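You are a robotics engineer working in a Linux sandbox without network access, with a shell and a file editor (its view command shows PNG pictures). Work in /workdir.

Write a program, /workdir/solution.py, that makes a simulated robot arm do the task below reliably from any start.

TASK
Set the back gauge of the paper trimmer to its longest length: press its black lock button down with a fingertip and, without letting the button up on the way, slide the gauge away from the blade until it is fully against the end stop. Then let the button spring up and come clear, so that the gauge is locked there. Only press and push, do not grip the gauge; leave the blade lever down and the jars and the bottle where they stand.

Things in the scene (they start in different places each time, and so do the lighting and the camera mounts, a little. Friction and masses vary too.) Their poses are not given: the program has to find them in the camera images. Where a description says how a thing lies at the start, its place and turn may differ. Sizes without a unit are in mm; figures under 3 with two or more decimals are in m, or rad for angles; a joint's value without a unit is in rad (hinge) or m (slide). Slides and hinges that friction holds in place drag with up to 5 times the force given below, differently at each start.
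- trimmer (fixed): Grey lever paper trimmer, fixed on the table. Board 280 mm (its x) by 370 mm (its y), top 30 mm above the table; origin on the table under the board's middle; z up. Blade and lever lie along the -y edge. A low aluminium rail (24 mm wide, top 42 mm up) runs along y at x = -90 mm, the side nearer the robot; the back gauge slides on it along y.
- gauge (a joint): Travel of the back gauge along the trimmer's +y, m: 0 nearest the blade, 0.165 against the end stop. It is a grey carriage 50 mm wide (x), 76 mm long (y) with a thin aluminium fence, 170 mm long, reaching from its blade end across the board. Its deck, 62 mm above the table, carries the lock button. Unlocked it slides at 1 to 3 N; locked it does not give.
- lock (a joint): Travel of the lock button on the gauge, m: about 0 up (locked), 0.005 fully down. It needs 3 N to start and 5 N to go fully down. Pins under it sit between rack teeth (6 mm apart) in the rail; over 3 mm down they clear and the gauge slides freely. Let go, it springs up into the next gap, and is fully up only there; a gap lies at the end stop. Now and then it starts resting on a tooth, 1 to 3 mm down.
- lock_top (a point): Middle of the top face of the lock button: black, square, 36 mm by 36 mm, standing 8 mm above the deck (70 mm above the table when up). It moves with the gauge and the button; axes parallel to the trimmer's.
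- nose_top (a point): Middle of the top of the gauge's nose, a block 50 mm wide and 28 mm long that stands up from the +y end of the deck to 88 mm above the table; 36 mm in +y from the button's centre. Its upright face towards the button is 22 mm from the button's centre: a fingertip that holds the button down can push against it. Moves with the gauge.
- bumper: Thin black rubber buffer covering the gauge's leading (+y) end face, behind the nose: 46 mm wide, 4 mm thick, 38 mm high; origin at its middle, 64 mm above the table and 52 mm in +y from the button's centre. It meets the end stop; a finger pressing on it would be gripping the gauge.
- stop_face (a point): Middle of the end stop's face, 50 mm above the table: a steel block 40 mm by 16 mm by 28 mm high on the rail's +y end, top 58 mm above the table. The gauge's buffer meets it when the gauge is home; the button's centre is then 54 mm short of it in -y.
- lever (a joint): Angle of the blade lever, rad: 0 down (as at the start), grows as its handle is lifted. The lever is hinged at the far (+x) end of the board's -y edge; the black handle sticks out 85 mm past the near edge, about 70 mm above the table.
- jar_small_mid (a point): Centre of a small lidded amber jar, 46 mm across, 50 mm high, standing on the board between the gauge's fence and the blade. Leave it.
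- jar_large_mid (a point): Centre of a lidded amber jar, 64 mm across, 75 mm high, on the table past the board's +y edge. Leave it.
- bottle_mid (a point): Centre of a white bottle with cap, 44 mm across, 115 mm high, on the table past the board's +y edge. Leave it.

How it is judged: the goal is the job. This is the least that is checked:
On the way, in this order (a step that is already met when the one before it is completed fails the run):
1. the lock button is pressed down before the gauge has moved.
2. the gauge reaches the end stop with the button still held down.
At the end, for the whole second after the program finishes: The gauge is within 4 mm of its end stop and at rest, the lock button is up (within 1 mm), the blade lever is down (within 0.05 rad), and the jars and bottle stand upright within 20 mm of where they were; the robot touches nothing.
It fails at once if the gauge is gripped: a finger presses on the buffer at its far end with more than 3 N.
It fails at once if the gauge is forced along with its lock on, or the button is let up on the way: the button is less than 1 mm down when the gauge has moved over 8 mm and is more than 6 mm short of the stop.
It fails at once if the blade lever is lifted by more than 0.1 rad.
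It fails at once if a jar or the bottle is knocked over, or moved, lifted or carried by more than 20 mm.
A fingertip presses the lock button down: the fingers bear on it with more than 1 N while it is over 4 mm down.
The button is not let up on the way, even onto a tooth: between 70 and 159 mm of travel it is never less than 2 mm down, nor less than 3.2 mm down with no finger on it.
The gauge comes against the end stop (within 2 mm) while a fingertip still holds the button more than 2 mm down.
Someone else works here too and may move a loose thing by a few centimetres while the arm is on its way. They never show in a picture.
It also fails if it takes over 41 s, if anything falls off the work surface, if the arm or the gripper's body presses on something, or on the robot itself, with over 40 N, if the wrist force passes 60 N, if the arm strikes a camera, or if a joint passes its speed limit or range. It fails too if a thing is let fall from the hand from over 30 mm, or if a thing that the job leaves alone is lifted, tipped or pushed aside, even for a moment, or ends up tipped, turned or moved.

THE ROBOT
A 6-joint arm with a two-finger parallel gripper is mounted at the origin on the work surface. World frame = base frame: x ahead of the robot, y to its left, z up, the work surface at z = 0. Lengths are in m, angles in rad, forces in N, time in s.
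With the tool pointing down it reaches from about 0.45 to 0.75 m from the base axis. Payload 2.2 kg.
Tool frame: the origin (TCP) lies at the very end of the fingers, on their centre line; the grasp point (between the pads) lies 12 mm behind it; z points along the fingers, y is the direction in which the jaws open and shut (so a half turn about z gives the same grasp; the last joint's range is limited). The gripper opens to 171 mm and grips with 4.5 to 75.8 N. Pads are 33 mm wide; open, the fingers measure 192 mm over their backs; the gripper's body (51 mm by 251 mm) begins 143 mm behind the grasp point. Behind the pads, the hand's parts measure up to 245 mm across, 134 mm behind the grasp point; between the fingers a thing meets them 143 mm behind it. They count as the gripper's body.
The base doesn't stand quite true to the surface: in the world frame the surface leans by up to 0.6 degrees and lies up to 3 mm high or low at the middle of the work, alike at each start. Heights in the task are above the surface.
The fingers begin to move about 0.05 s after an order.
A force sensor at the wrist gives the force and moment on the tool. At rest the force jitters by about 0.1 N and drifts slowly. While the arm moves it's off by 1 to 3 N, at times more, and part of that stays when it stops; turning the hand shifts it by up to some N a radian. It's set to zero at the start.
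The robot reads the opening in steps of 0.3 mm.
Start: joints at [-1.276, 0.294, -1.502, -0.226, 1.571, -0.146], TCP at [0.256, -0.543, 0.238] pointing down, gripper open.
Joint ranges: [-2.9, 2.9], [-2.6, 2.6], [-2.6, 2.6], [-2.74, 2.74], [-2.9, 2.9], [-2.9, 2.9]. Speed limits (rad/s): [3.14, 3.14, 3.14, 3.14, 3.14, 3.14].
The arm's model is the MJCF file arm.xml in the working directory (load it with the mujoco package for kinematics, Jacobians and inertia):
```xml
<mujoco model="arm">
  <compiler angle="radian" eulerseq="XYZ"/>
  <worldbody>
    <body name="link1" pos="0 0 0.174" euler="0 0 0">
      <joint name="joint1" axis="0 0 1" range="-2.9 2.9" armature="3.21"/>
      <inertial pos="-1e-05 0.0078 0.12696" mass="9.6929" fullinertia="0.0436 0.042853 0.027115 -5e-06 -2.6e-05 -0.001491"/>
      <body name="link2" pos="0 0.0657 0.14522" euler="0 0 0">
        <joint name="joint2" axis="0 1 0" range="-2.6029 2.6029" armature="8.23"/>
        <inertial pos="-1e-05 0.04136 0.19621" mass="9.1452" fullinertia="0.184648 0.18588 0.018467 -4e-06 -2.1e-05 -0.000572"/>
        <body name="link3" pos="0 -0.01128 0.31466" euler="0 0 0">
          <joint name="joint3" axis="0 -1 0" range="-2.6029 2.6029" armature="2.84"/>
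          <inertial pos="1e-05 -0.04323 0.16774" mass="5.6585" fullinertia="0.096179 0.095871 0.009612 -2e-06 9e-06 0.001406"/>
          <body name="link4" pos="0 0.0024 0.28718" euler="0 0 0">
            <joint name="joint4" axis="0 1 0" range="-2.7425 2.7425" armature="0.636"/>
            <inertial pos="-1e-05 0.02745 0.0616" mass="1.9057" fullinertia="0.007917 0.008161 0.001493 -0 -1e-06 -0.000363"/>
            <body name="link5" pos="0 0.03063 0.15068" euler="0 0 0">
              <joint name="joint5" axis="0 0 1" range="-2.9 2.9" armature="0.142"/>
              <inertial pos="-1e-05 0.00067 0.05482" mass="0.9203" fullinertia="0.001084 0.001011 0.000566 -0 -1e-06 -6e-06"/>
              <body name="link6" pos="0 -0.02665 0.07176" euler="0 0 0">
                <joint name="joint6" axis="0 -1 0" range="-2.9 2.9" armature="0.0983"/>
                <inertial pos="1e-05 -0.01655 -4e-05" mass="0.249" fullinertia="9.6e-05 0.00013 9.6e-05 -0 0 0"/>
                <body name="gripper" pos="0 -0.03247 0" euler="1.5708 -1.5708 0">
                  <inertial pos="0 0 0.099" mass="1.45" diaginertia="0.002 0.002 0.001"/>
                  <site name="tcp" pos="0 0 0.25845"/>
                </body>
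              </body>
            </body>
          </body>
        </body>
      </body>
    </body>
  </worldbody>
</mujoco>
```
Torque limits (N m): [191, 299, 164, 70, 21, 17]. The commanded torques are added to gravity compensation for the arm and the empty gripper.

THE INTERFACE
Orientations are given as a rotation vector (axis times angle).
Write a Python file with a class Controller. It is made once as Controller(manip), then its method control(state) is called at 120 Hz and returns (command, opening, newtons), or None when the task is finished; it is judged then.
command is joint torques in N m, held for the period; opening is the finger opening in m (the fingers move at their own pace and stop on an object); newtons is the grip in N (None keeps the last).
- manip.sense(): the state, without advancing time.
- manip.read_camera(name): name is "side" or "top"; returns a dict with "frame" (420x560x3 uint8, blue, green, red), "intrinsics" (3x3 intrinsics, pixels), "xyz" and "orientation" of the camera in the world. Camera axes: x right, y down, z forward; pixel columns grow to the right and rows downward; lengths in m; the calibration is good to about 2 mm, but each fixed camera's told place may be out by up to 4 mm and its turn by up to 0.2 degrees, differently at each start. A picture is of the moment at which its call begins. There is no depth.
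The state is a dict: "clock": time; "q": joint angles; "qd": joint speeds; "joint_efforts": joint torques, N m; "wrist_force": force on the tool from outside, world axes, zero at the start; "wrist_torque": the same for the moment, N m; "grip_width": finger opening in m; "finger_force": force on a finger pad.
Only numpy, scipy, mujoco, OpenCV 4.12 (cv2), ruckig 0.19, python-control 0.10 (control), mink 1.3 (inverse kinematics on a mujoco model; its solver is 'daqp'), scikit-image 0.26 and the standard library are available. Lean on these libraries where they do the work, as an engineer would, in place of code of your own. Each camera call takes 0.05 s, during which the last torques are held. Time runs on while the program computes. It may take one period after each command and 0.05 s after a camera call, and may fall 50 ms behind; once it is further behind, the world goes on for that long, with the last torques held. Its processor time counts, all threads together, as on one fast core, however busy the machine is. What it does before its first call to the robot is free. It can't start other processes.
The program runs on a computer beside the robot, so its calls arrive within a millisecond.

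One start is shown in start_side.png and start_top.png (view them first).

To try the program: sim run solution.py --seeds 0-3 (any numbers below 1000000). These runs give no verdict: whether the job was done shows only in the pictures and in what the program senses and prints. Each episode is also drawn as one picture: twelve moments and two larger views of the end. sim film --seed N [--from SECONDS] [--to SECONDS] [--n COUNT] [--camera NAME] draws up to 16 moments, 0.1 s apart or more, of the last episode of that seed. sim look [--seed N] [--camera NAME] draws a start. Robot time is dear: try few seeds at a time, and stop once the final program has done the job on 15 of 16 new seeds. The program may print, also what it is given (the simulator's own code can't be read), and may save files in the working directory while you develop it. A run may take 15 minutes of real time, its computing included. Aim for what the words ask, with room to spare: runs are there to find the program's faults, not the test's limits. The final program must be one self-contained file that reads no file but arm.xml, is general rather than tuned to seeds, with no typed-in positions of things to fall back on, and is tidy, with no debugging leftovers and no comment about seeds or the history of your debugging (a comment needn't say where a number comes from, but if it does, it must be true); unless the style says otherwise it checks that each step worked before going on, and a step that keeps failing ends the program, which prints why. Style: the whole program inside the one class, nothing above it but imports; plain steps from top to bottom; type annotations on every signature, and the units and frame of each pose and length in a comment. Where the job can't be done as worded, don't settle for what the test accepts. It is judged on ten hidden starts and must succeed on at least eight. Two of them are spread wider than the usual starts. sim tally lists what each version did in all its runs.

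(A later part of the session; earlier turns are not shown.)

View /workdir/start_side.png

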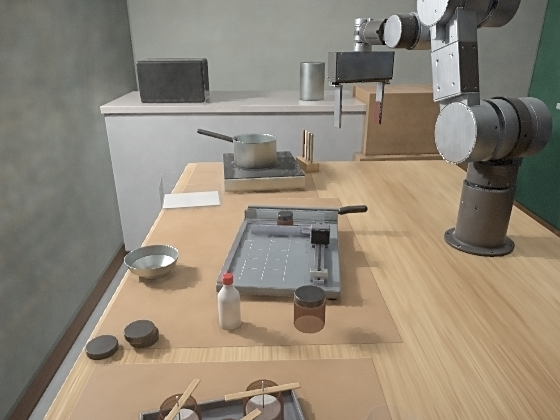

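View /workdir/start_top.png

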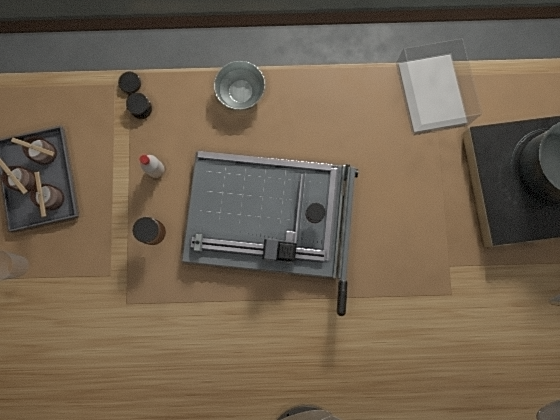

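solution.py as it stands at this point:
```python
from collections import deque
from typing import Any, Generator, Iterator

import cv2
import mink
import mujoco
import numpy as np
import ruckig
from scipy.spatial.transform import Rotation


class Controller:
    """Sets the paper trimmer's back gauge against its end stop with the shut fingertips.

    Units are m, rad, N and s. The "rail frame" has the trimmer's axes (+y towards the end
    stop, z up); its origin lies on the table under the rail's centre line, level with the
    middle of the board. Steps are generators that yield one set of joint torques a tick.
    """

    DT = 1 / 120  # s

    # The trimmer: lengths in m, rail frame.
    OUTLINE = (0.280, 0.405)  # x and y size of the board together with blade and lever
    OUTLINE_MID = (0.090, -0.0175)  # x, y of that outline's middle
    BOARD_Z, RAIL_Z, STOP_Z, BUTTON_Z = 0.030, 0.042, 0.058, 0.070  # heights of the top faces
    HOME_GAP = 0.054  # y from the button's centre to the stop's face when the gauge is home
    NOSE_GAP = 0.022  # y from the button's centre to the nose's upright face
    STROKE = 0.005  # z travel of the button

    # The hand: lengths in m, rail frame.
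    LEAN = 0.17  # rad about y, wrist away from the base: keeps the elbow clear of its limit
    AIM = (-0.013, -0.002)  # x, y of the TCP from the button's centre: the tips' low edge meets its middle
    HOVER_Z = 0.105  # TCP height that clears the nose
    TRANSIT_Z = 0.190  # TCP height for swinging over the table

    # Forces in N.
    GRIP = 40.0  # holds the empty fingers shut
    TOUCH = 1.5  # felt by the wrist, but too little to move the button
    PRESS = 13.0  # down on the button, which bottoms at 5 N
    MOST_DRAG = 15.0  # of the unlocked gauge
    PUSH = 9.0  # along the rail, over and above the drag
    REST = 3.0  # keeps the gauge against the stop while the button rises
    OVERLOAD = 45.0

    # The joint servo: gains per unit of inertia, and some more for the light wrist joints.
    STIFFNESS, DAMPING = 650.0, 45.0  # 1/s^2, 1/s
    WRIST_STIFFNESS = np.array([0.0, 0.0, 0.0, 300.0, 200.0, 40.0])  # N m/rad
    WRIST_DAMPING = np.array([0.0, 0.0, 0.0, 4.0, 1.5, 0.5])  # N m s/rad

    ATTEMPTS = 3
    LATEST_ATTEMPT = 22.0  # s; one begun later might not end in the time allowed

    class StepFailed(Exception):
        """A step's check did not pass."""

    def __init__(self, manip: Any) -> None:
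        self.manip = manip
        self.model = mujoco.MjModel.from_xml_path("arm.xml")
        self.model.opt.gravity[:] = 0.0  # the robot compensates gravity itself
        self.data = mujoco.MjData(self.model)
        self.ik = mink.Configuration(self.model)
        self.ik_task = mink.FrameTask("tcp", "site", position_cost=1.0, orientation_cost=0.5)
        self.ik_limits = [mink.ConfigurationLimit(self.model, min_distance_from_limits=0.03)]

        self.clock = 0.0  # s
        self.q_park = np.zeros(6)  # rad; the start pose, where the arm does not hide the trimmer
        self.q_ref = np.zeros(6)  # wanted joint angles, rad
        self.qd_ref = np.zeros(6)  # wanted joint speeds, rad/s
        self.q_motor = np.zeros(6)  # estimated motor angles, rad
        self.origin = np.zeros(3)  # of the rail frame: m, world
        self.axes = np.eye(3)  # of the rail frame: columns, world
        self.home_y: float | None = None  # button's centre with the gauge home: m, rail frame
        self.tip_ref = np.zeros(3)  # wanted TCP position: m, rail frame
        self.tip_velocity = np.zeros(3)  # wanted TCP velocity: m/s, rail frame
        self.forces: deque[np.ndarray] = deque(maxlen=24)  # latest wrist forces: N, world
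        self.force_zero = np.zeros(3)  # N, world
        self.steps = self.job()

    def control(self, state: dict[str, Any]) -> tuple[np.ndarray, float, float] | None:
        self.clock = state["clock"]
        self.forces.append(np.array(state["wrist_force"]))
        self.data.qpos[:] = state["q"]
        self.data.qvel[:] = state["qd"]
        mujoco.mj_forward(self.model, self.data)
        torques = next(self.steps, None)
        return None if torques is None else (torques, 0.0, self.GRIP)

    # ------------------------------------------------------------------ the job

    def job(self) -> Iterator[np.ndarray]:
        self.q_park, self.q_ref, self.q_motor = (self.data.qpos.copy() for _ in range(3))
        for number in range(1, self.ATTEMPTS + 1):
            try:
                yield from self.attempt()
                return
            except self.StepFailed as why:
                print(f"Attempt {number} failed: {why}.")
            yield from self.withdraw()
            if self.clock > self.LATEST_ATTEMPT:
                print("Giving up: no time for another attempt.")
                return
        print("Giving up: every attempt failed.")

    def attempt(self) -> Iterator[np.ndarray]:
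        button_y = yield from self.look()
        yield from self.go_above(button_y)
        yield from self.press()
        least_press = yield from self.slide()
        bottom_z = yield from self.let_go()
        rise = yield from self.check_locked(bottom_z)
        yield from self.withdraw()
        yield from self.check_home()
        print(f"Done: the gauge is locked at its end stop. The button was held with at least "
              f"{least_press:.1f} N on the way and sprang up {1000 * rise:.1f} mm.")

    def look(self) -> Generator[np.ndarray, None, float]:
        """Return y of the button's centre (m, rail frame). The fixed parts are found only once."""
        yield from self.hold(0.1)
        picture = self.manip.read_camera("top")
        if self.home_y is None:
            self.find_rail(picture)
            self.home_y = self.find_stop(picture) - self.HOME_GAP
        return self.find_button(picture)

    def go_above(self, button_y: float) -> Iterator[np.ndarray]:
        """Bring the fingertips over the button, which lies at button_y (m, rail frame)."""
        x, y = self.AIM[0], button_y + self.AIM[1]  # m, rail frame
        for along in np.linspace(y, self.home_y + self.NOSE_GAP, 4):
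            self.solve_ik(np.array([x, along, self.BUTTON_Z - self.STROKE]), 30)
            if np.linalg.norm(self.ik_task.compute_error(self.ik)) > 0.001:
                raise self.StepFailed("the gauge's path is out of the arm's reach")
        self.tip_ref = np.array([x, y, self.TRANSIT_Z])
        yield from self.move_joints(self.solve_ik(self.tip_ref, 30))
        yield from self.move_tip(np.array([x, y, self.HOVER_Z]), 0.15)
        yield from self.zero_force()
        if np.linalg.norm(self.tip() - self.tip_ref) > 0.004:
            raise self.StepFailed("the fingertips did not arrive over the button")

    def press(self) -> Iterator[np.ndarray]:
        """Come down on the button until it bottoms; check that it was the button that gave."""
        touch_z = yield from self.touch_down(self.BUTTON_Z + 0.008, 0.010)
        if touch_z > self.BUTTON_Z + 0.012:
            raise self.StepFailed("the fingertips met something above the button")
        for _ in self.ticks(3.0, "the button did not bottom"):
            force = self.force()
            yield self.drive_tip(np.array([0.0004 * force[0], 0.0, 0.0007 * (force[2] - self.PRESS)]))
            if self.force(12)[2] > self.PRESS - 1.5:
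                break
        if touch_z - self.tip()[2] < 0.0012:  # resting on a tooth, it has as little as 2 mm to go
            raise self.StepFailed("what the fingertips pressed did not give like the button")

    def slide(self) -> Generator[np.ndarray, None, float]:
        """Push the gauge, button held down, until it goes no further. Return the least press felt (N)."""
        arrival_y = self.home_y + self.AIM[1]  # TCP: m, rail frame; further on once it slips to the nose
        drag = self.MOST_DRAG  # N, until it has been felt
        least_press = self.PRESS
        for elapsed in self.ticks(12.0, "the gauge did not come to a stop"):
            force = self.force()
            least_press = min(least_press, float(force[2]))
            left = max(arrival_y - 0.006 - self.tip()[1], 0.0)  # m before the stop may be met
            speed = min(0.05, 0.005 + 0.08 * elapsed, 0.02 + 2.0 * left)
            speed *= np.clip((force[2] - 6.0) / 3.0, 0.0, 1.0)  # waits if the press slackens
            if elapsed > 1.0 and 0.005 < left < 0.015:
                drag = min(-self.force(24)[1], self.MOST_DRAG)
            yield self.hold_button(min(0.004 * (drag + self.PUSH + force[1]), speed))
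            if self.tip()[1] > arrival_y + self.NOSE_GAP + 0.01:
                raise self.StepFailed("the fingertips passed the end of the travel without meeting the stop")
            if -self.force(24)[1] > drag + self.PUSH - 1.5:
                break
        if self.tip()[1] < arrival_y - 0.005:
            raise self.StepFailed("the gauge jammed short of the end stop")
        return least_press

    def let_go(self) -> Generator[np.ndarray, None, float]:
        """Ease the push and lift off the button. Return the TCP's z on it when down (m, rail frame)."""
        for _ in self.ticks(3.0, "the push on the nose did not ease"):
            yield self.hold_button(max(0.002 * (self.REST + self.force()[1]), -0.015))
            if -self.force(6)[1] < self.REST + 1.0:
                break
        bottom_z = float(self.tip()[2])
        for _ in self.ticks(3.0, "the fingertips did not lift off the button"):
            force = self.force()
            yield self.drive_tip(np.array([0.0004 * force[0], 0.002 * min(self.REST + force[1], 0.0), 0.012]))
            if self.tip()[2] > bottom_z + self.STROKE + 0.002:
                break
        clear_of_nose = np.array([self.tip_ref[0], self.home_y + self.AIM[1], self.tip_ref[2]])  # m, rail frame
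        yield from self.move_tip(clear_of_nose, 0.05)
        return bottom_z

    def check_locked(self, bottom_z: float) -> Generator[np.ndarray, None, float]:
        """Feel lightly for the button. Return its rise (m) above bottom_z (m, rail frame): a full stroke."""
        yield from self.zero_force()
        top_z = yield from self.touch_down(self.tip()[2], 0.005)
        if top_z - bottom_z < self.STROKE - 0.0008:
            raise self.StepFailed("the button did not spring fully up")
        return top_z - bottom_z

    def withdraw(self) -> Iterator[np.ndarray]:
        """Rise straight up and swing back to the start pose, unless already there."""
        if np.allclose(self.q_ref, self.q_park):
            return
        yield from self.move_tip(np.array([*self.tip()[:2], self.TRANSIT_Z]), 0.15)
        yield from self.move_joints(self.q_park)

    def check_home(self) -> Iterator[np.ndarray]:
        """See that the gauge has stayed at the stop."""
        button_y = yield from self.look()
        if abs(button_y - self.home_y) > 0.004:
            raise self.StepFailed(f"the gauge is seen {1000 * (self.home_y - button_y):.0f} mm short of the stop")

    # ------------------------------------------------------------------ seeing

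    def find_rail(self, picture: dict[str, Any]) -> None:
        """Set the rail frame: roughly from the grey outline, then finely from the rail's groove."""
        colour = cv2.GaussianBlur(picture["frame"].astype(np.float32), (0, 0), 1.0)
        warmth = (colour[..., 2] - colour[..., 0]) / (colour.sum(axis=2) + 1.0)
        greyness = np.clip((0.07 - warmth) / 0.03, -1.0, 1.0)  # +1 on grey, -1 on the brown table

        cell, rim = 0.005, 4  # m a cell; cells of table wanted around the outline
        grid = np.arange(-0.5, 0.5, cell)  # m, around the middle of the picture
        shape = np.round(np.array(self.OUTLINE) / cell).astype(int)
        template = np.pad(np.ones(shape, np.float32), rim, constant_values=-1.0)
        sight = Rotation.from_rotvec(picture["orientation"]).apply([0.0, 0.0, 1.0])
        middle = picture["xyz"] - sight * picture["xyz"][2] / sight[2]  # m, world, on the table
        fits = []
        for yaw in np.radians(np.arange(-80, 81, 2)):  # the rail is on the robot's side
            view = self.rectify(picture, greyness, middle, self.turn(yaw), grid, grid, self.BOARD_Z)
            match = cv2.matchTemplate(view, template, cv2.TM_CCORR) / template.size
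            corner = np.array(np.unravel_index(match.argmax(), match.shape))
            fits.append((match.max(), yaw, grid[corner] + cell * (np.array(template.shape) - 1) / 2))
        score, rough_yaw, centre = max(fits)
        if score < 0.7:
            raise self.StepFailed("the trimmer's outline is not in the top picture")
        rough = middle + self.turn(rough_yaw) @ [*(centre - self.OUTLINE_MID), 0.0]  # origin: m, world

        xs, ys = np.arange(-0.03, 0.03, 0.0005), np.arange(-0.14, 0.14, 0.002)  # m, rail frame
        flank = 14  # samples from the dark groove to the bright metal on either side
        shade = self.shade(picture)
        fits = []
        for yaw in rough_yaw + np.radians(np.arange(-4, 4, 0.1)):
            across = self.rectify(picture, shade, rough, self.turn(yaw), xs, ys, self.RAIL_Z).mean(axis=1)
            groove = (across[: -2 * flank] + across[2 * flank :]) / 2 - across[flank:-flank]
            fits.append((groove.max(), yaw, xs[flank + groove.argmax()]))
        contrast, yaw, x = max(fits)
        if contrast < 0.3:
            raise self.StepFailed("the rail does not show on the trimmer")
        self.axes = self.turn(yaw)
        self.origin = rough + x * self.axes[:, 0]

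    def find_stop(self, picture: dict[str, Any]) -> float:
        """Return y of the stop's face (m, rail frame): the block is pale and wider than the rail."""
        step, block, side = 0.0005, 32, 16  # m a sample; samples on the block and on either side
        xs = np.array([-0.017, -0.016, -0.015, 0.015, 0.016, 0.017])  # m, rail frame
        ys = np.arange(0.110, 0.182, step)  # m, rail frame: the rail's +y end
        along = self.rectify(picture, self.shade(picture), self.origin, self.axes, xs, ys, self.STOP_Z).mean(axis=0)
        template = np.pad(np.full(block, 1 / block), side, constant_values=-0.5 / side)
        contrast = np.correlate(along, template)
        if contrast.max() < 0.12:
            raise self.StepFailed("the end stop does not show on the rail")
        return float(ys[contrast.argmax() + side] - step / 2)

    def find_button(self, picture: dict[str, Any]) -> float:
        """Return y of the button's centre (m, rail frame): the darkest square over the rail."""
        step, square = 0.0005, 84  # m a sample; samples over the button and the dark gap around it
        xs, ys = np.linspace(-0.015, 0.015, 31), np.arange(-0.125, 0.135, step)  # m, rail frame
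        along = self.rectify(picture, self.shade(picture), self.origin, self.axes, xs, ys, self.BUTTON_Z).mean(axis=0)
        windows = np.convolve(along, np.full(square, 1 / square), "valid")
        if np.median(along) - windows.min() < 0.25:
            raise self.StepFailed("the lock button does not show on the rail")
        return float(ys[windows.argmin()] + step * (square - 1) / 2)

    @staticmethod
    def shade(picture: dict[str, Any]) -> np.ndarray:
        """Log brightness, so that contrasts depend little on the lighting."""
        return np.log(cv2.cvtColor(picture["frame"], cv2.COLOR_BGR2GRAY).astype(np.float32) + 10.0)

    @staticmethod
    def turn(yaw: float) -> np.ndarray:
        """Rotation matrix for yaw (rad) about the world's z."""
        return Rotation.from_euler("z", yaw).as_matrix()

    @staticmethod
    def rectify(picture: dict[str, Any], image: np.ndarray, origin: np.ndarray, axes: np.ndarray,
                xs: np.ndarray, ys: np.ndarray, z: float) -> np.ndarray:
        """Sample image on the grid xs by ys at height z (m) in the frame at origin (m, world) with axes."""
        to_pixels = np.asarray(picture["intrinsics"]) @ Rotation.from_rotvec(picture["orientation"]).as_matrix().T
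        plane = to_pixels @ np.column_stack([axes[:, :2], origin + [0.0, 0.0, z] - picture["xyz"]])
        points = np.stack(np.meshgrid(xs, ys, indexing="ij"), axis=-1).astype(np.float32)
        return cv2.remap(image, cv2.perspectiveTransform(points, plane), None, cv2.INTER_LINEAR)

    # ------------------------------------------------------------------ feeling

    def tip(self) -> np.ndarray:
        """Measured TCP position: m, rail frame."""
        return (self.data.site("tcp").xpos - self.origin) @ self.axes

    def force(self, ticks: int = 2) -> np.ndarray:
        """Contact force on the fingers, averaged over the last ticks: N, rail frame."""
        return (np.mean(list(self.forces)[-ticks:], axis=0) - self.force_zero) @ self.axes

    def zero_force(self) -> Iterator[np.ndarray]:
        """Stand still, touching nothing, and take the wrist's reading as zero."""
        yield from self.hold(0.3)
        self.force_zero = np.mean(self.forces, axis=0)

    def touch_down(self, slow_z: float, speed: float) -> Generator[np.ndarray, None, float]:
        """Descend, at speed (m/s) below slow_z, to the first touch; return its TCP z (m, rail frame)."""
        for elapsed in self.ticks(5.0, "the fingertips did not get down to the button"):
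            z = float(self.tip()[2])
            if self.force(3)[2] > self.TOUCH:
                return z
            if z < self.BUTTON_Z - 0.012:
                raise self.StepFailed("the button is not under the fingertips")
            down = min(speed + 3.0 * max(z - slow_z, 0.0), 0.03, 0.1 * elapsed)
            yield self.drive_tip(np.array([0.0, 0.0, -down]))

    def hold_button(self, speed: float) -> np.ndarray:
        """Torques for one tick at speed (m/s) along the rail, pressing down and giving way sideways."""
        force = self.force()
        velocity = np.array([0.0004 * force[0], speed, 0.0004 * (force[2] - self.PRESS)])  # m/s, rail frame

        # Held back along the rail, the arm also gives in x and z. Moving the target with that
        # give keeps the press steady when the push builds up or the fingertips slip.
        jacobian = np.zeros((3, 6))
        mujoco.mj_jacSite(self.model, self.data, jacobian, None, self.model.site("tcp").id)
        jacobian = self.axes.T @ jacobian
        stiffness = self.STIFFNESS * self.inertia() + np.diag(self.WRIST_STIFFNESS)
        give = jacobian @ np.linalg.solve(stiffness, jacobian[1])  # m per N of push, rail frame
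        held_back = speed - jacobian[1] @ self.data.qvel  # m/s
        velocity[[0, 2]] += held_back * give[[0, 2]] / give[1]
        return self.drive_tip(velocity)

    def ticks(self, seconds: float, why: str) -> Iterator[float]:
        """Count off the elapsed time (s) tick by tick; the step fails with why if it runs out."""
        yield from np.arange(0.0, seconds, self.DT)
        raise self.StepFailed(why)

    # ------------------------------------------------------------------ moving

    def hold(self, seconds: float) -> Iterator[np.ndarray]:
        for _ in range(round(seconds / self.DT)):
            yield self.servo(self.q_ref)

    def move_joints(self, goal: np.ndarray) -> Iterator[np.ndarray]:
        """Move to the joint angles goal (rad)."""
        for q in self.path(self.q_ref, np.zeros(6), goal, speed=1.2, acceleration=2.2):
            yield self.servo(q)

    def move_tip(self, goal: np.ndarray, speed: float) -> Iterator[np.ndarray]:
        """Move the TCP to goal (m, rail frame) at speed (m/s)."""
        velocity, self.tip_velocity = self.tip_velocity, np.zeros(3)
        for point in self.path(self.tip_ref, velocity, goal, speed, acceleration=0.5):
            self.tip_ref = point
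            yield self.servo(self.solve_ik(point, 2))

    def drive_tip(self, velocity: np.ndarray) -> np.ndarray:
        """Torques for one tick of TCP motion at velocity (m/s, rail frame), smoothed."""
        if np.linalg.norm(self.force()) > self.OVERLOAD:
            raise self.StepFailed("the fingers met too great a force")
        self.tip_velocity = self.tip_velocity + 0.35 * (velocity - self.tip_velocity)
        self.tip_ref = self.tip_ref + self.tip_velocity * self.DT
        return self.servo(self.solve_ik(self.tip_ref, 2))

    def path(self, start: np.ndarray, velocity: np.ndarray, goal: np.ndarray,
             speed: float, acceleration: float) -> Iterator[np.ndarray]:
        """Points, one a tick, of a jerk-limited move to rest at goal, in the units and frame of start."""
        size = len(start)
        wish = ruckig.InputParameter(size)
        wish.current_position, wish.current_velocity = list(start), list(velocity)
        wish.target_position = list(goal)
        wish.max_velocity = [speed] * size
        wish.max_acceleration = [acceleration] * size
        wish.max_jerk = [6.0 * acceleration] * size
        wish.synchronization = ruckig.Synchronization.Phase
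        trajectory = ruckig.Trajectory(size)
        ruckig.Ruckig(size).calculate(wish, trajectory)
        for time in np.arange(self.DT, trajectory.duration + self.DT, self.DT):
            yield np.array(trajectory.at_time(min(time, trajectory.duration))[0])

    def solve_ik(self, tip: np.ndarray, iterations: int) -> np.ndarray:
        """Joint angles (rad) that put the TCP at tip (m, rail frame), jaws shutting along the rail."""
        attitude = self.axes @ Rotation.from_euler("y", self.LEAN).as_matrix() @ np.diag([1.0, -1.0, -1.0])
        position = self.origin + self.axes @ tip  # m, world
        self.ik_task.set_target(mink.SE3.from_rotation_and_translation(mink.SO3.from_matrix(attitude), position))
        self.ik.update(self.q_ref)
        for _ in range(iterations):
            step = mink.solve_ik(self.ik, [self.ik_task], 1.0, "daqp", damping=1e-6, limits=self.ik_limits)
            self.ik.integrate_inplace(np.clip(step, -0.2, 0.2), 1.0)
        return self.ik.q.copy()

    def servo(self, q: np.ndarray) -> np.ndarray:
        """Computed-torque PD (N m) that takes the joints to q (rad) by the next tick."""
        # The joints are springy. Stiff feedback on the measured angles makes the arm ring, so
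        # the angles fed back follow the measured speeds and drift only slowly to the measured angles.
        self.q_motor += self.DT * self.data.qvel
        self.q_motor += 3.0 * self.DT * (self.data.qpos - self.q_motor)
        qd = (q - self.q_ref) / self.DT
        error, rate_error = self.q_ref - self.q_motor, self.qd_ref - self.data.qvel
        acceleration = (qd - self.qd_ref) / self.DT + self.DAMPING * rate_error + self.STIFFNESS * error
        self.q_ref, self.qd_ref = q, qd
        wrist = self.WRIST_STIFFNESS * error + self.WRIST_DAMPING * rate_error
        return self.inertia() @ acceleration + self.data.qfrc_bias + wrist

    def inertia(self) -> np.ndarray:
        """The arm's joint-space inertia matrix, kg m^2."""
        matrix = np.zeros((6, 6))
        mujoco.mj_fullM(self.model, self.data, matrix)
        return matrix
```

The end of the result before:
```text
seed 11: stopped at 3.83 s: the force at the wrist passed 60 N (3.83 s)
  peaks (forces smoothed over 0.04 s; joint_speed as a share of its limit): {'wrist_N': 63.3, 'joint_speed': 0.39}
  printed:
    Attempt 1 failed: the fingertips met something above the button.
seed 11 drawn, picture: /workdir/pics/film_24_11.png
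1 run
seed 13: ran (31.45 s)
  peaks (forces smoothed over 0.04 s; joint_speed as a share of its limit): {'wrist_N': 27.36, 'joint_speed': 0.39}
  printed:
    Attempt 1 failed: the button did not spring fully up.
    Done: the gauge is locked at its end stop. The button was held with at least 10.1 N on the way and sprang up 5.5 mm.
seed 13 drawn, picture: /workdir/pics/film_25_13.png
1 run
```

```bash
cd /workdir; python - <<'E'
s=open('solution.py').read()
def rep(a,b):
    global s
    assert s.count(a)==1,a
    s=s.replace(a,b)
rep("self.touch_down(self.BUTTON_Z + 0.008, 0.010)","self.touch_down(0.012)")
rep("self.touch_down(self.tip()[2], 0.005)","self.touch_down(0.005)")
rep('''slow_z: float, speed: float) -> Generator[np.ndarray, None, float]:
        """Descend, at speed (m/s) below slow_z, to the first touch; return its TCP z (m, rail frame)."""''','''speed: float) -> Generator[np.ndarray, None, float]:
        """Descend at speed (m/s) to the first touch. Return the TCP's z there (m, rail frame)."""''')
rep('''            down = min(speed + 3.0 * max(z - slow_z, 0.0), 0.03, 0.1 * elapsed)
            yield self.drive_tip(np.array([0.0, 0.0, -down]))''','''            yield self.drive_tip(np.array([0.0, 0.0, -min(speed, 0.1 * elapsed)]))''')
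rep("HOVER_Z = 0.105","HOVER_Z = 0.102")
rep('''            return
        yield from self.move_tip(np.array([*self.tip()[:2]''','''            return
        self.tip_velocity = np.zeros(3)  # stop dead: the fingertips may be running into something
        yield from self.move_tip(np.array([*self.tip()[:2]''')
rep("LATEST_ATTEMPT = 22.0","LATEST_ATTEMPT = 21.0")
t=open('fault1.py').read()
open('solution.py','w').write(s)
open('fault1.py','w').write(s+t[t.index('\n_B=Controller'):])
E
sim run fault1.py --seeds 11
```

```text
seed 11: ran (24.46 s)
  peaks (forces smoothed over 0.04 s; joint_speed as a share of its limit): {'wrist_N': 19.26, 'joint_speed': 0.39}
  printed:
    Attempt 1 failed: the fingertips met something above the button.
    Done: the gauge is locked at its end stop. The button was held with at least 11.0 N on the way and sprang up 5.3 mm.
seed 11 drawn, picture: /workdir/pics/film_26_11.png
1 run
```

```bash
cd /workdir; sim run solution.py --seeds 100-107 | grep -v drawn; sim run solution.py --seeds 5000-5007 | grep -v drawn; ls pics | tail -20
```

```text
seed 100: ran (17.68 s)
  peaks (forces smoothed over 0.04 s; joint_speed as a share of its limit): {'wrist_N': 17.58, 'joint_speed': 0.39}
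  printed:
    Done: the gauge is locked at its end stop. The button was held with at least 11.1 N on the way and sprang up 5.3 mm.
seed 101: ran (18.07 s)
  peaks (forces smoothed over 0.04 s; joint_speed as a share of its limit): {'wrist_N': 17.11, 'joint_speed': 0.39}
  printed:
    Done: the gauge is locked at its end stop. The button was held with at least 9.2 N on the way and sprang up 5.4 mm.
seed 102: ran (17.4 s, 0.05 s of it while the program computed)
  peaks (forces smoothed over 0.04 s; joint_speed as a share of its limit): {'wrist_N': 18.68, 'joint_speed': 0.39}
  printed:
    Done: the gauge is locked at its end stop. The button was held with at least 10.6 N on the way and sprang up 5.4 mm.
seed 103: ran (16.67 s)
  peaks (forces smoothed over 0.04 s; joint_speed as a share of its limit): {'wrist_N': 17.48, 'joint_speed': 0.39}
  printed:
    Done: the gauge is locked at its end stop. The button was held with at least 8.0 N on the way and sprang up 5.4 mm.
seed 104: ran (18.08 s)
  peaks (forces smoothed over 0.04 s; joint_speed as a share of its limit): {'wrist_N': 19.06, 'joint_speed': 0.39}
  printed:
    Done: the gauge is locked at its end stop. The button was held with at least 11.5 N on the way and sprang up 5.3 mm.
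seed 105: ran (17.57 s)
  peaks (forces smoothed over 0.04 s; joint_speed as a share of its limit): {'wrist_N': 18.77, 'joint_speed': 0.39}
  printed:
    Done: the gauge is locked at its end stop. The button was held with at least 11.4 N on the way and sprang up 5.4 mm.
seed 106: ran (16.56 s)
  peaks (forces smoothed over 0.04 s; joint_speed as a share of its limit): {'wrist_N': 17.17, 'joint_speed': 0.39}
  printed:
    Done: the gauge is locked at its end stop. The button was held with at least 10.0 N on the way and sprang up 5.3 mm.
seed 107: ran (17.88 s)
  peaks (forces smoothed over 0.04 s; joint_speed as a share of its limit): {'wrist_N': 16.79, 'joint_speed': 0.39}
  printed:
    Done: the gauge is locked at its end stop. The button was held with at least 8.3 N on the way and sprang up 5.4 mm.
8 run
seed 5000: ran (17.73 s)
  peaks (forces smoothed over 0.04 s; joint_speed as a share of its limit): {'wrist_N': 17.88, 'joint_speed': 0.39}
  printed:
    Done: the gauge is locked at its end stop. The button was held with at least 10.9 N on the way and sprang up 5.3 mm.
seed 5001: ran (17.51 s)
  peaks (forces smoothed over 0.04 s; joint_speed as a share of its limit): {'wrist_N': 17.93, 'joint_speed': 0.39}
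  printed:
    Done: the gauge is locked at its end stop. The button was held with at least 11.5 N on the way and sprang up 5.4 mm.
seed 5002: ran (17.89 s)
  peaks (forces smoothed over 0.04 s; joint_speed as a share of its limit): {'wrist_N': 17.48, 'joint_speed': 0.39}
  printed:
    Done: the gauge is locked at its end stop. The button was held with at least 10.6 N on the way and sprang up 5.3 mm.
seed 5003: ran (17.57 s)
  peaks (forces smoothed over 0.04 s; joint_speed as a share of its limit): {'wrist_N': 17.79, 'joint_speed': 0.39}
  printed:
    Done: the gauge is locked at its end stop. The button was held with at least 11.4 N on the way and sprang up 5.3 mm.
seed 5004: ran (17.64 s, 0.05 s of it while the program computed)
  peaks (forces smoothed over 0.04 s; joint_speed as a share of its limit): {'wrist_N': 17.77, 'joint_speed': 0.39}
  printed:
    Done: the gauge is locked at its end stop. The button was held with at least 9.5 N on the way and sprang up 5.3 mm.
seed 5005: ran (17.57 s)
  peaks (forces smoothed over 0.04 s; joint_speed as a share of its limit): {'wrist_N': 18.35, 'joint_speed': 0.39}
  printed:
    Done: the gauge is locked at its end stop. The button was held with at least 10.5 N on the way and sprang up 5.3 mm.
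seed 5006: ran (17.18 s)
  peaks (forces smoothed over 0.04 s; joint_speed as a share of its limit): {'wrist_N': 17.29, 'joint_speed': 0.39}
  printed:
    Done: the gauge is locked at its end stop. The button was held with at least 10.9 N on the way and sprang up 5.3 mm.
seed 5007: ran (17.53 s)
  peaks (forces smoothed over 0.04 s; joint_speed as a share of its limit): {'wrist_N': 17.12, 'joint_speed': 0.39}
  printed:
    Done: the gauge is locked at its end stop. The button was held with at least 10.0 N on the way and sprang up 5.4 mm.
8 run
film_24_11.png
film_25_13.png
film_26_11.png
film_34_100.png
film_34_101.png
film_34_102.png
film_34_103.png
film_34_104.png
film_34_105.png
film_34_106.png
film_34_107.png
film_42_5000.png
film_42_5001.png
film_42_5002.png
film_42_5003.png
film_42_5004.png
film_42_5005.png
film_42_5006.png
film_42_5007.png
film_9_0.png
```

```bash
cd /workdir; python - <<'E'
import cv2,glob,numpy as np
fs=sorted(glob.glob('pics/film_34_*')+glob.glob('pics/film_42_*'))
T=[cv2.resize(cv2.imread(f)[765:1045,130:480],None,fx=1.25,fy=1.25,interpolation=cv2.INTER_CUBIC) for f in fs]
cv2.imwrite('/tmp/e.png',np.vstack([np.hstack(T[i:i+4]) for i in range(0,16,4)]))
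S=[np.hstack([cv2.resize(cv2.imread(f)[80:180,100:220],(240,200),interpolation=cv2.INTER_CUBIC),cv2.resize(cv2.imread(f)[530:630,1000:1120],(240,200),interpolation=cv2.INTER_CUBIC)]) for f in fs]
cv2.imwrite('/tmp/s.png',np.vstack([np.hstack(S[i:i+4]) for i in range(0,16,4)]))
E
sim tally; sed -n 88,215p solution.py; rm -rf fault1.py fault2.py dbg.py per0.py per1.py an.py kin.py __pycache__
```

View /tmp/e.png

View /tmp/s.png

```text
version 1, capture.py: 8 runs, on seeds 0-7; peak wrist force 3 N, highest fall 0 mm, largest shift of a thing to be left alone 0 mm
version 2, dbg.py: 1 runs, on seeds 0; peak wrist force 4 N, highest fall 0 mm, largest shift of a thing to be left alone 0 mm
version 3, dbg.py: 1 runs, on seeds 0; peak wrist force 26 N, highest fall 0 mm, largest shift of a thing to be left alone 0 mm
version 4, dbg.py: 1 runs, on seeds 1; peak wrist force 27 N, highest fall 0 mm, largest shift of a thing to be left alone 0 mm
version 5, dbg.py: 6 runs, on seeds 2-7; peak wrist force 30 N, highest fall 0 mm, largest shift of a thing to be left alone 0 mm
version 6, dbg.py: 1 runs, on seeds 7; peak wrist force 29 N, highest fall 0 mm, largest shift of a thing to be left alone 0 mm
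version 7, dbg.py: 5 runs, on seeds 7,10-13; peak wrist force 21 N, highest fall 0 mm, largest shift of a thing to be left alone 0 mm
version 8, fault1.py: 1 runs, on seeds 11; peak wrist force 63 N, highest fall 0 mm, largest shift of a thing to be left alone 0 mm
version 9, fault2.py: 1 runs, on seeds 13; peak wrist force 27 N, highest fall 0 mm, largest shift of a thing to be left alone 0 mm
version 10, fault1.py: 1 runs, on seeds 11; peak wrist force 19 N, highest fall 0 mm, largest shift of a thing to be left alone 0 mm
version 11, solution.py as it stands: 16 runs, on seeds 100-107,5000-5007; peak wrist force 19 N, highest fall 0 mm, largest shift of a thing to be left alone 0 mm
    # ------------------------------------------------------------------ the job

    def job(self) -> Iterator[np.ndarray]:
        self.q_park, self.q_ref, self.q_motor = (self.data.qpos.copy() for _ in range(3))
        for number in range(1, self.ATTEMPTS + 1):
            try:
                yield from self.attempt()
                return
            except self.StepFailed as why:
                print(f"Attempt {number} failed: {why}.")
            yield from self.withdraw()
            if self.clock > self.LATEST_ATTEMPT:
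                print("Giving up: no time for another attempt.")
                return
        print("Giving up: every attempt failed.")

    def attempt(self) -> Iterator[np.ndarray]:
        button_y = yield from self.look()
        yield from self.go_above(button_y)
        yield from self.press()
        least_press = yield from self.slide()
        bottom_z = yield from self.let_go()
        rise = yield from self.check_locked(bottom_z)
        yield from self.withdraw()
        yield from self.check_home()
        print(f"Done: the gauge is locked at its end stop. The button was held with at least "
              f"{least_press:.1f} N on the way and sprang up {1000 * rise:.1f} mm.")

    def look(self) -> Generator[np.ndarray, None, float]:
        """Return y of the button's centre (m, rail frame). The fixed parts are found only once."""
        yield from self.hold(0.1)
        picture = self.manip.read_camera("top")
        if self.home_y is None:
            self.find_rail(picture)
            self.home_y = self.find_stop(picture) - self.HOME_GAP
        return self.find_button(picture)

    def go_above(self, button_y: float) -> Iterator[np.ndarray]:
        """Bring the fingertips over the button, which lies at button_y (m, rail frame)."""
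        x, y = self.AIM[0], button_y + self.AIM[1]  # m, rail frame
        for along in np.linspace(y, self.home_y + self.NOSE_GAP, 4):
            self.solve_ik(np.array([x, along, self.BUTTON_Z - self.STROKE]), 30)
            if np.linalg.norm(self.ik_task.compute_error(self.ik)) > 0.001:
                raise self.StepFailed("the gauge's path is out of the arm's reach")
        self.tip_ref = np.array([x, y, self.TRANSIT_Z])
        yield from self.move_joints(self.solve_ik(self.tip_ref, 30))
        yield from self.move_tip(np.array([x, y, self.HOVER_Z]), 0.15)
        yield from self.zero_force()
        if np.linalg.norm(self.tip() - self.tip_ref) > 0.004:
            raise self.StepFailed("the fingertips did not arrive over the button")

    def press(self) -> Iterator[np.ndarray]:
        """Come down on the button until it bottoms; check that it was the button that gave."""
        touch_z = yield from self.touch_down(0.012)
        if touch_z > self.BUTTON_Z + 0.012:
            raise self.StepFailed("the fingertips met something above the button")
        for _ in self.ticks(3.0, "the button did not bottom"):
            force = self.force()
            yield self.drive_tip(np.array([0.0004 * force[0], 0.0, 0.0007 * (force[2] - self.PRESS)]))
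            if self.force(12)[2] > self.PRESS - 1.5:
                break
        if touch_z - self.tip()[2] < 0.0012:  # resting on a tooth, it has as little as 2 mm to go
            raise self.StepFailed("what the fingertips pressed did not give like the button")

    def slide(self) -> Generator[np.ndarray, None, float]:
        """Push the gauge, button held down, until it goes no further. Return the least press felt (N)."""
        arrival_y = self.home_y + self.AIM[1]  # TCP: m, rail frame; further on once it slips to the nose
        drag = self.MOST_DRAG  # N, until it has been felt
        least_press = self.PRESS
        for elapsed in self.ticks(12.0, "the gauge did not come to a stop"):
            force = self.force()
            least_press = min(least_press, float(force[2]))
            left = max(arrival_y - 0.006 - self.tip()[1], 0.0)  # m before the stop may be met
            speed = min(0.05, 0.005 + 0.08 * elapsed, 0.02 + 2.0 * left)
            speed *= np.clip((force[2] - 6.0) / 3.0, 0.0, 1.0)  # waits if the press slackens
            if elapsed > 1.0 and 0.005 < left < 0.015:
                drag = min(-self.force(24)[1], self.MOST_DRAG)
            yield self.hold_button(min(0.004 * (drag + self.PUSH + force[1]), speed))
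            if self.tip()[1] > arrival_y + self.NOSE_GAP + 0.01:
                raise self.StepFailed("the fingertips passed the end of the travel without meeting the stop")
            if -self.force(24)[1] > drag + self.PUSH - 1.5:
                break
        if self.tip()[1] < arrival_y - 0.005:
            raise self.StepFailed("the gauge jammed short of the end stop")
        return least_press

    def let_go(self) -> Generator[np.ndarray, None, float]:
        """Ease the push and lift off the button. Return the TCP's z on it when down (m, rail frame)."""
        for _ in self.ticks(3.0, "the push on the nose did not ease"):
            yield self.hold_button(max(0.002 * (self.REST + self.force()[1]), -0.015))
            if -self.force(6)[1] < self.REST + 1.0:
                break
        bottom_z = float(self.tip()[2])
        for _ in self.ticks(3.0, "the fingertips did not lift off the button"):
            force = self.force()
            yield self.drive_tip(np.array([0.0004 * force[0], 0.002 * min(self.REST + force[1], 0.0), 0.012]))
            if self.tip()[2] > bottom_z + self.STROKE + 0.002:
                break
        clear_of_nose = np.array([self.tip_ref[0], self.home_y + self.AIM[1], self.tip_ref[2]])  # m, rail frame
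        yield from self.move_tip(clear_of_nose, 0.05)
        return bottom_z

    def check_locked(self, bottom_z: float) -> Generator[np.ndarray, None, float]:
        """Feel lightly for the button. Return its rise (m) above bottom_z (m, rail frame): a full stroke."""
        yield from self.zero_force()
        top_z = yield from self.touch_down(0.005)
        if top_z - bottom_z < self.STROKE - 0.0008:
            raise self.StepFailed("the button did not spring fully up")
        return top_z - bottom_z

    def withdraw(self) -> Iterator[np.ndarray]:
        """Rise straight up and swing back to the start pose, unless already there."""
        if np.allclose(self.q_ref, self.q_park):
            return
        self.tip_velocity = np.zeros(3)  # stop dead: the fingertips may be running into something
        yield from self.move_tip(np.array([*self.tip()[:2], self.TRANSIT_Z]), 0.15)
        yield from self.move_joints(self.q_park)

    def check_home(self) -> Iterator[np.ndarray]:
        """See that the gauge has stayed at the stop."""
        button_y = yield from self.look()
        if abs(button_y - self.home_y) > 0.004:
            raise self.StepFailed(f"the gauge is seen {1000 * (self.home_y - button_y):.0f} mm short of the stop")

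    # ------------------------------------------------------------------ seeing

    def find_rail(self, picture: dict[str, Any]) -> None:
        """Set the rail frame: roughly from the grey outline, then finely from the rail's groove."""
```

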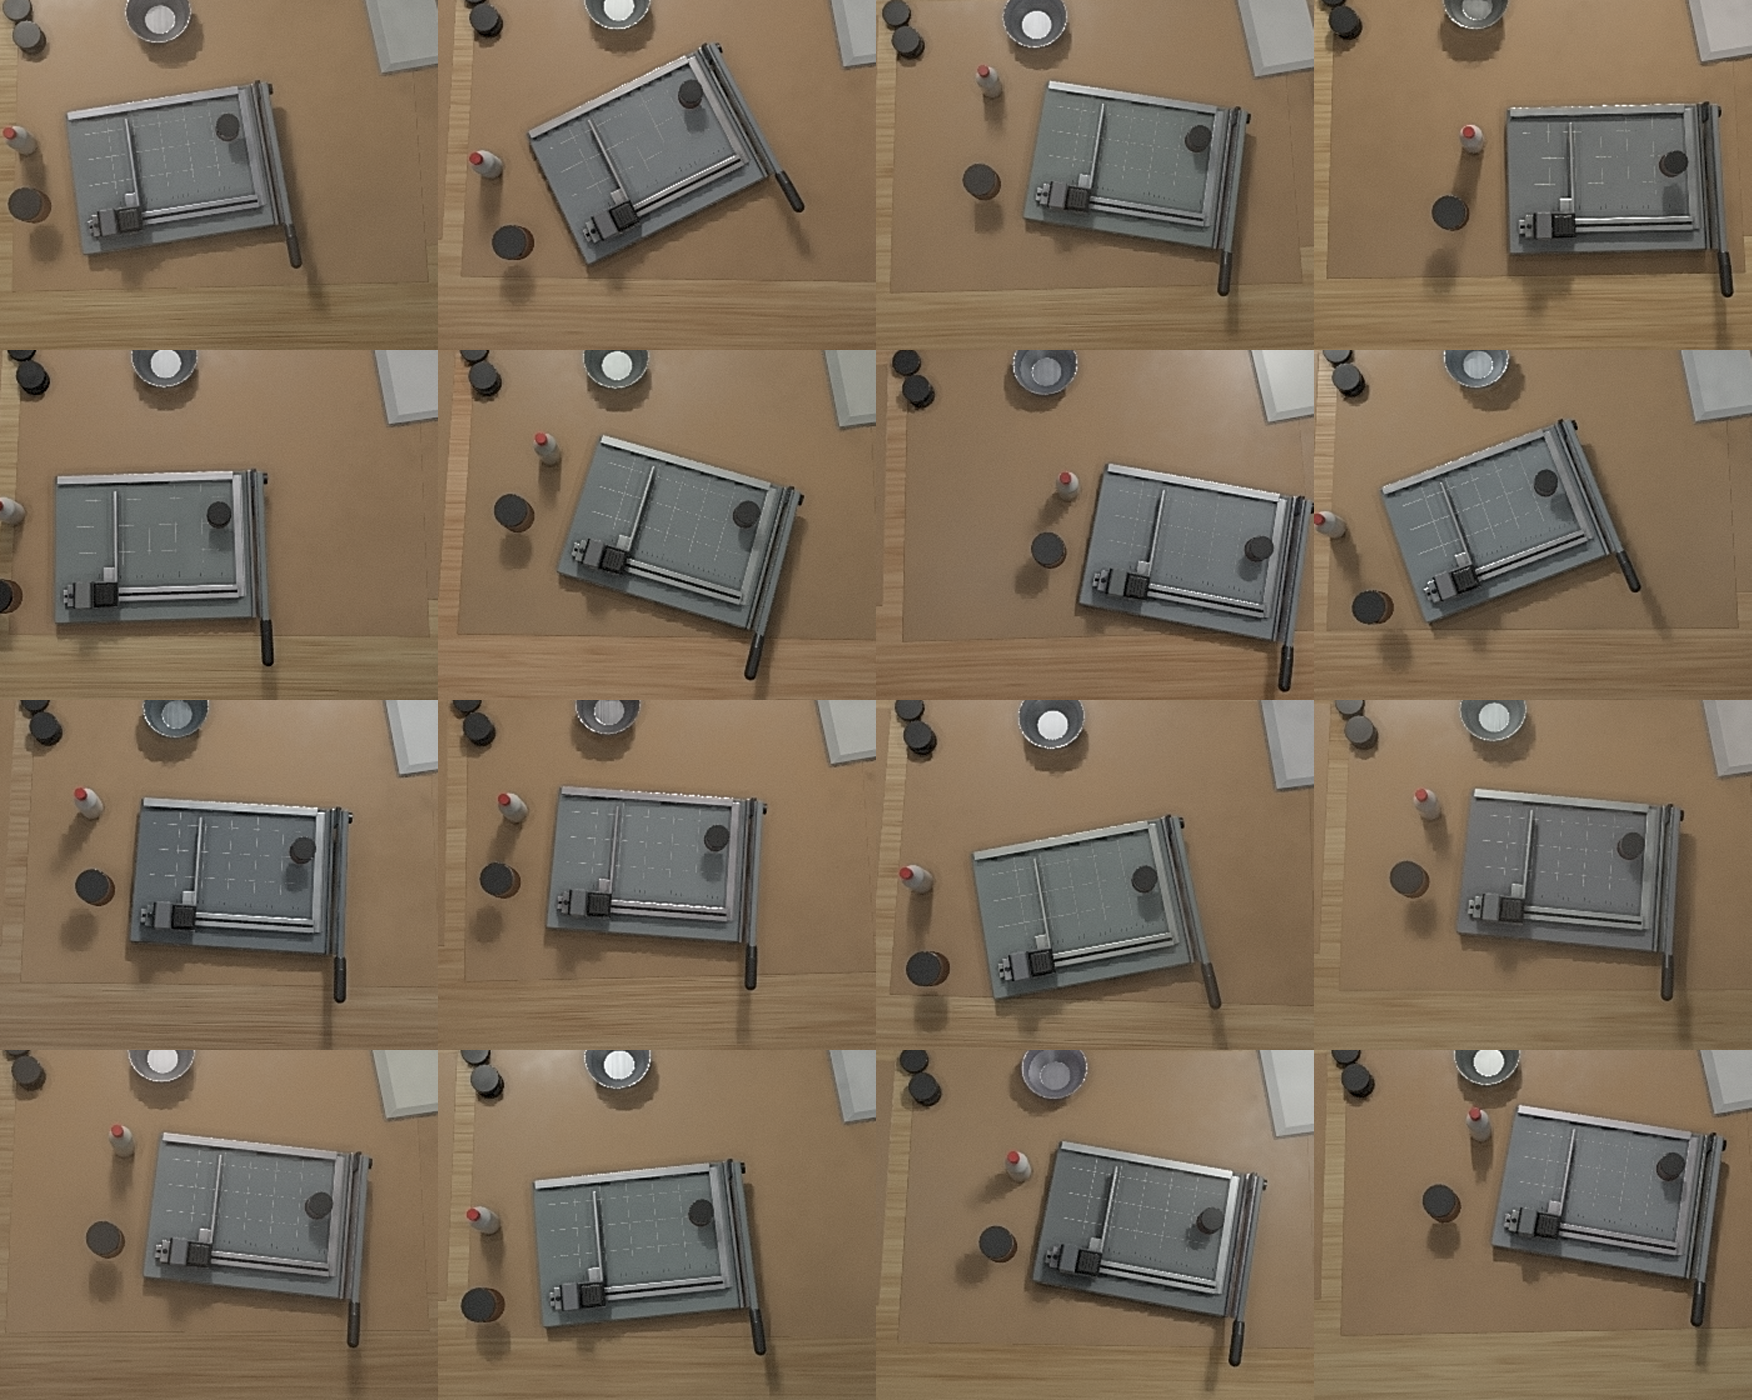

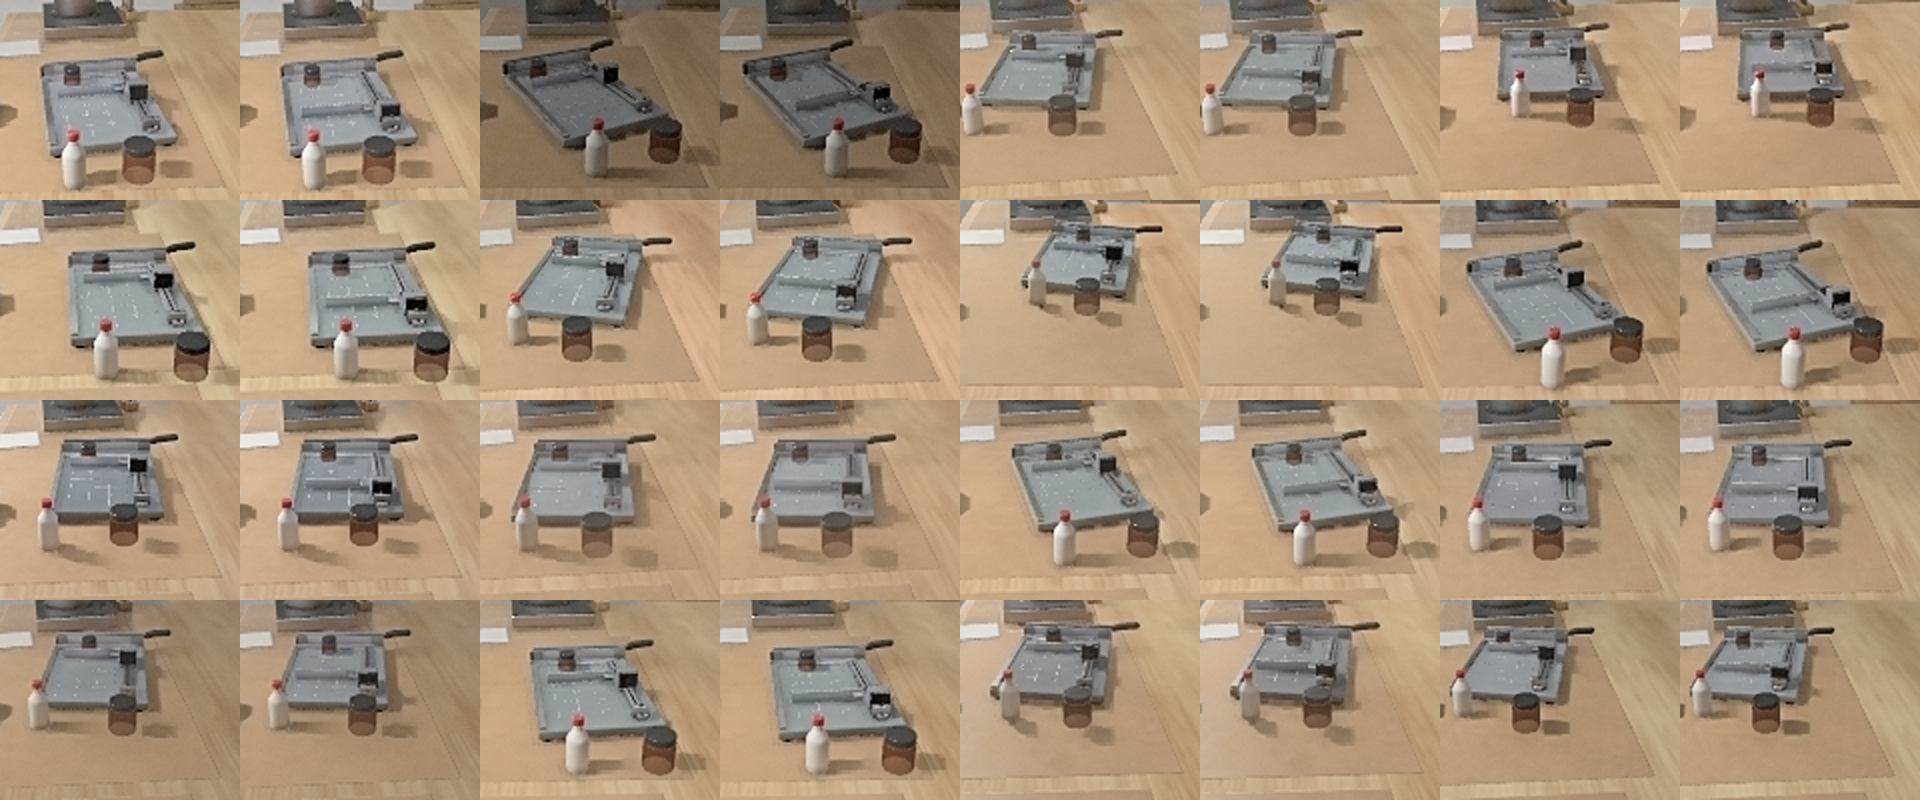

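```bash
cd /workdir; for s in $(seq 200 239); do sim look --seed $s --camera top; done | tail -2; ls pics | grep -v film | head -3; python -c "
import cv2,glob
print(cv2.imread([f for f in glob.glob('pics/*') if 'film' not in f][0]).shape)"
```

```text
picture: /workdir/pics/look_39.png
picture: /workdir/pics/look_40.png
look_1.png
look_10.png
look_11.png
(420, 560, 3)
```

```bash
cd /workdir; cat > /tmp/m.py <<'E'
import glob,cv2,pickle,numpy as np
s=open('solution.py').read()
s=s.replace("        if score < 0.7","        self.m=[score]\n        if score < 0.7").replace("        if contrast < 0.3","        self.m.append(contrast)\n        if contrast < 0.3").replace("        if contrast.max() < 0.12","        self.m.append(contrast.max())\n        if contrast.max() < 0.12").replace("        if np.median(along) -","        self.m.append(np.median(along) - windows.min())\n        if np.median(along) -")
exec(s)
P=[pickle.load(open(f,'rb'))['top'] for f in glob.glob('data/*')]
nom={k:np.mean([p[k] for p in P],0) for k in('xyz','orientation','intrinsics')}
M=[];V=[]
for f in sorted(glob.glob('pics/look*')):
    p=dict(nom,frame=cv2.imread(f));c=Controller(None)
    try:
        c.find_rail(p);st=c.find_stop(p);b=c.find_button(p);M.append(c.m+[st,.165-(st-.054-b)])
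        v=c.rectify(p,p['frame'],c.origin,c.axes,np.arange(-.04,.04,.001),np.arange(-.18,.2,.001),.065)
        cv2.circle(v,(int((b+.18)*1e3),40),3,(0,255,0),-1);cv2.circle(v,(int((st+.18)*1e3),40),3,(0,0,255),-1);V.append(v)
    except c.StepFailed as e:print(f,e,c.m)
print(len(M),np.min(M,0).round(3),np.max(M,0).round(3))
cv2.imwrite('/tmp/e.png',np.vstack([np.hstack(V[i:i+4]) for i in range(0,len(V)-3,4)]))
E
python /tmp/m.py
```

View /tmp/e.png

```text
40 [0.907 0.625 0.355 0.476 0.132 0.014] [0.973 1.335 0.915 0.925 0.144 0.058]
```

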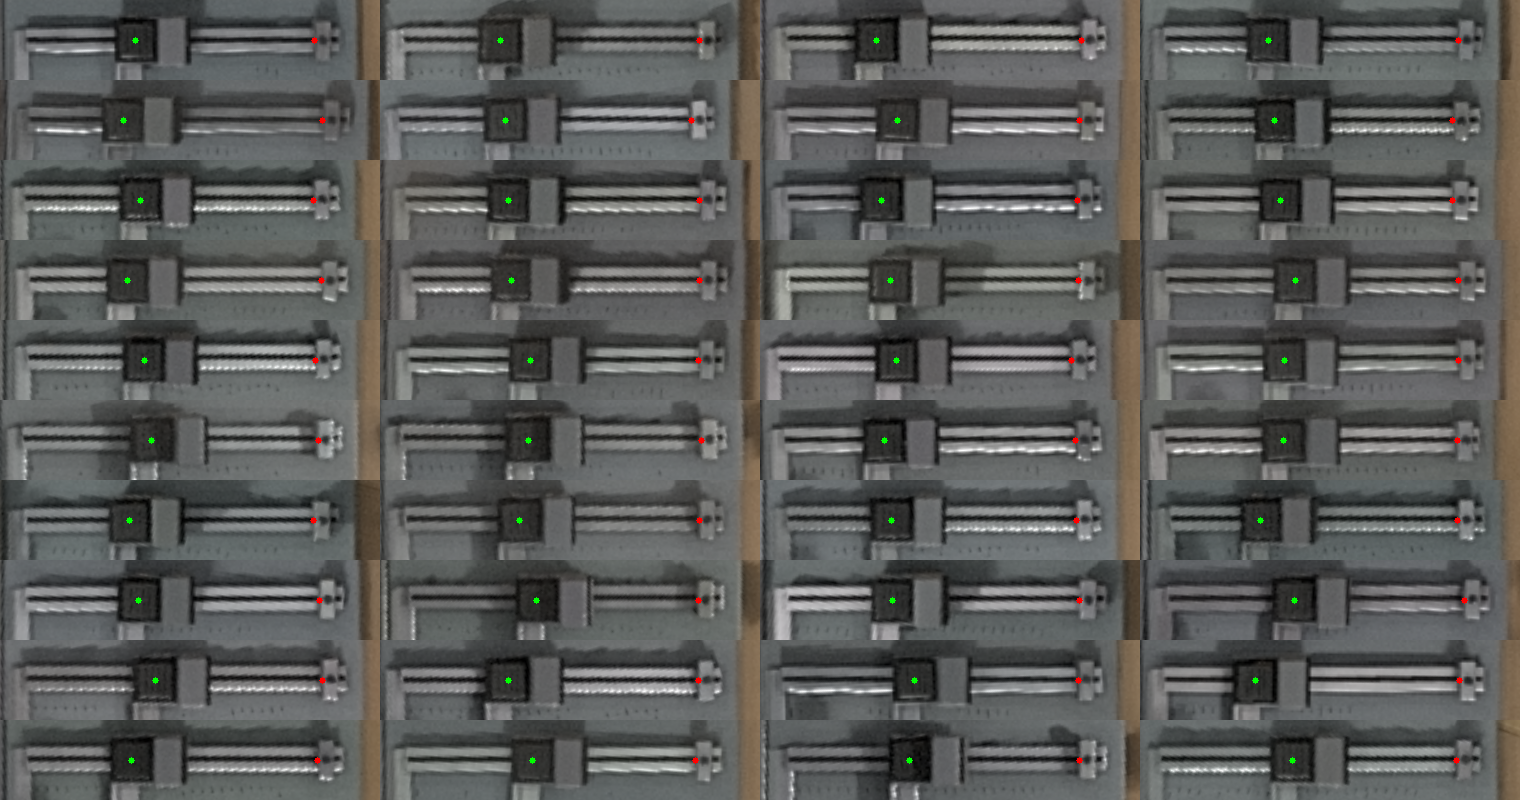

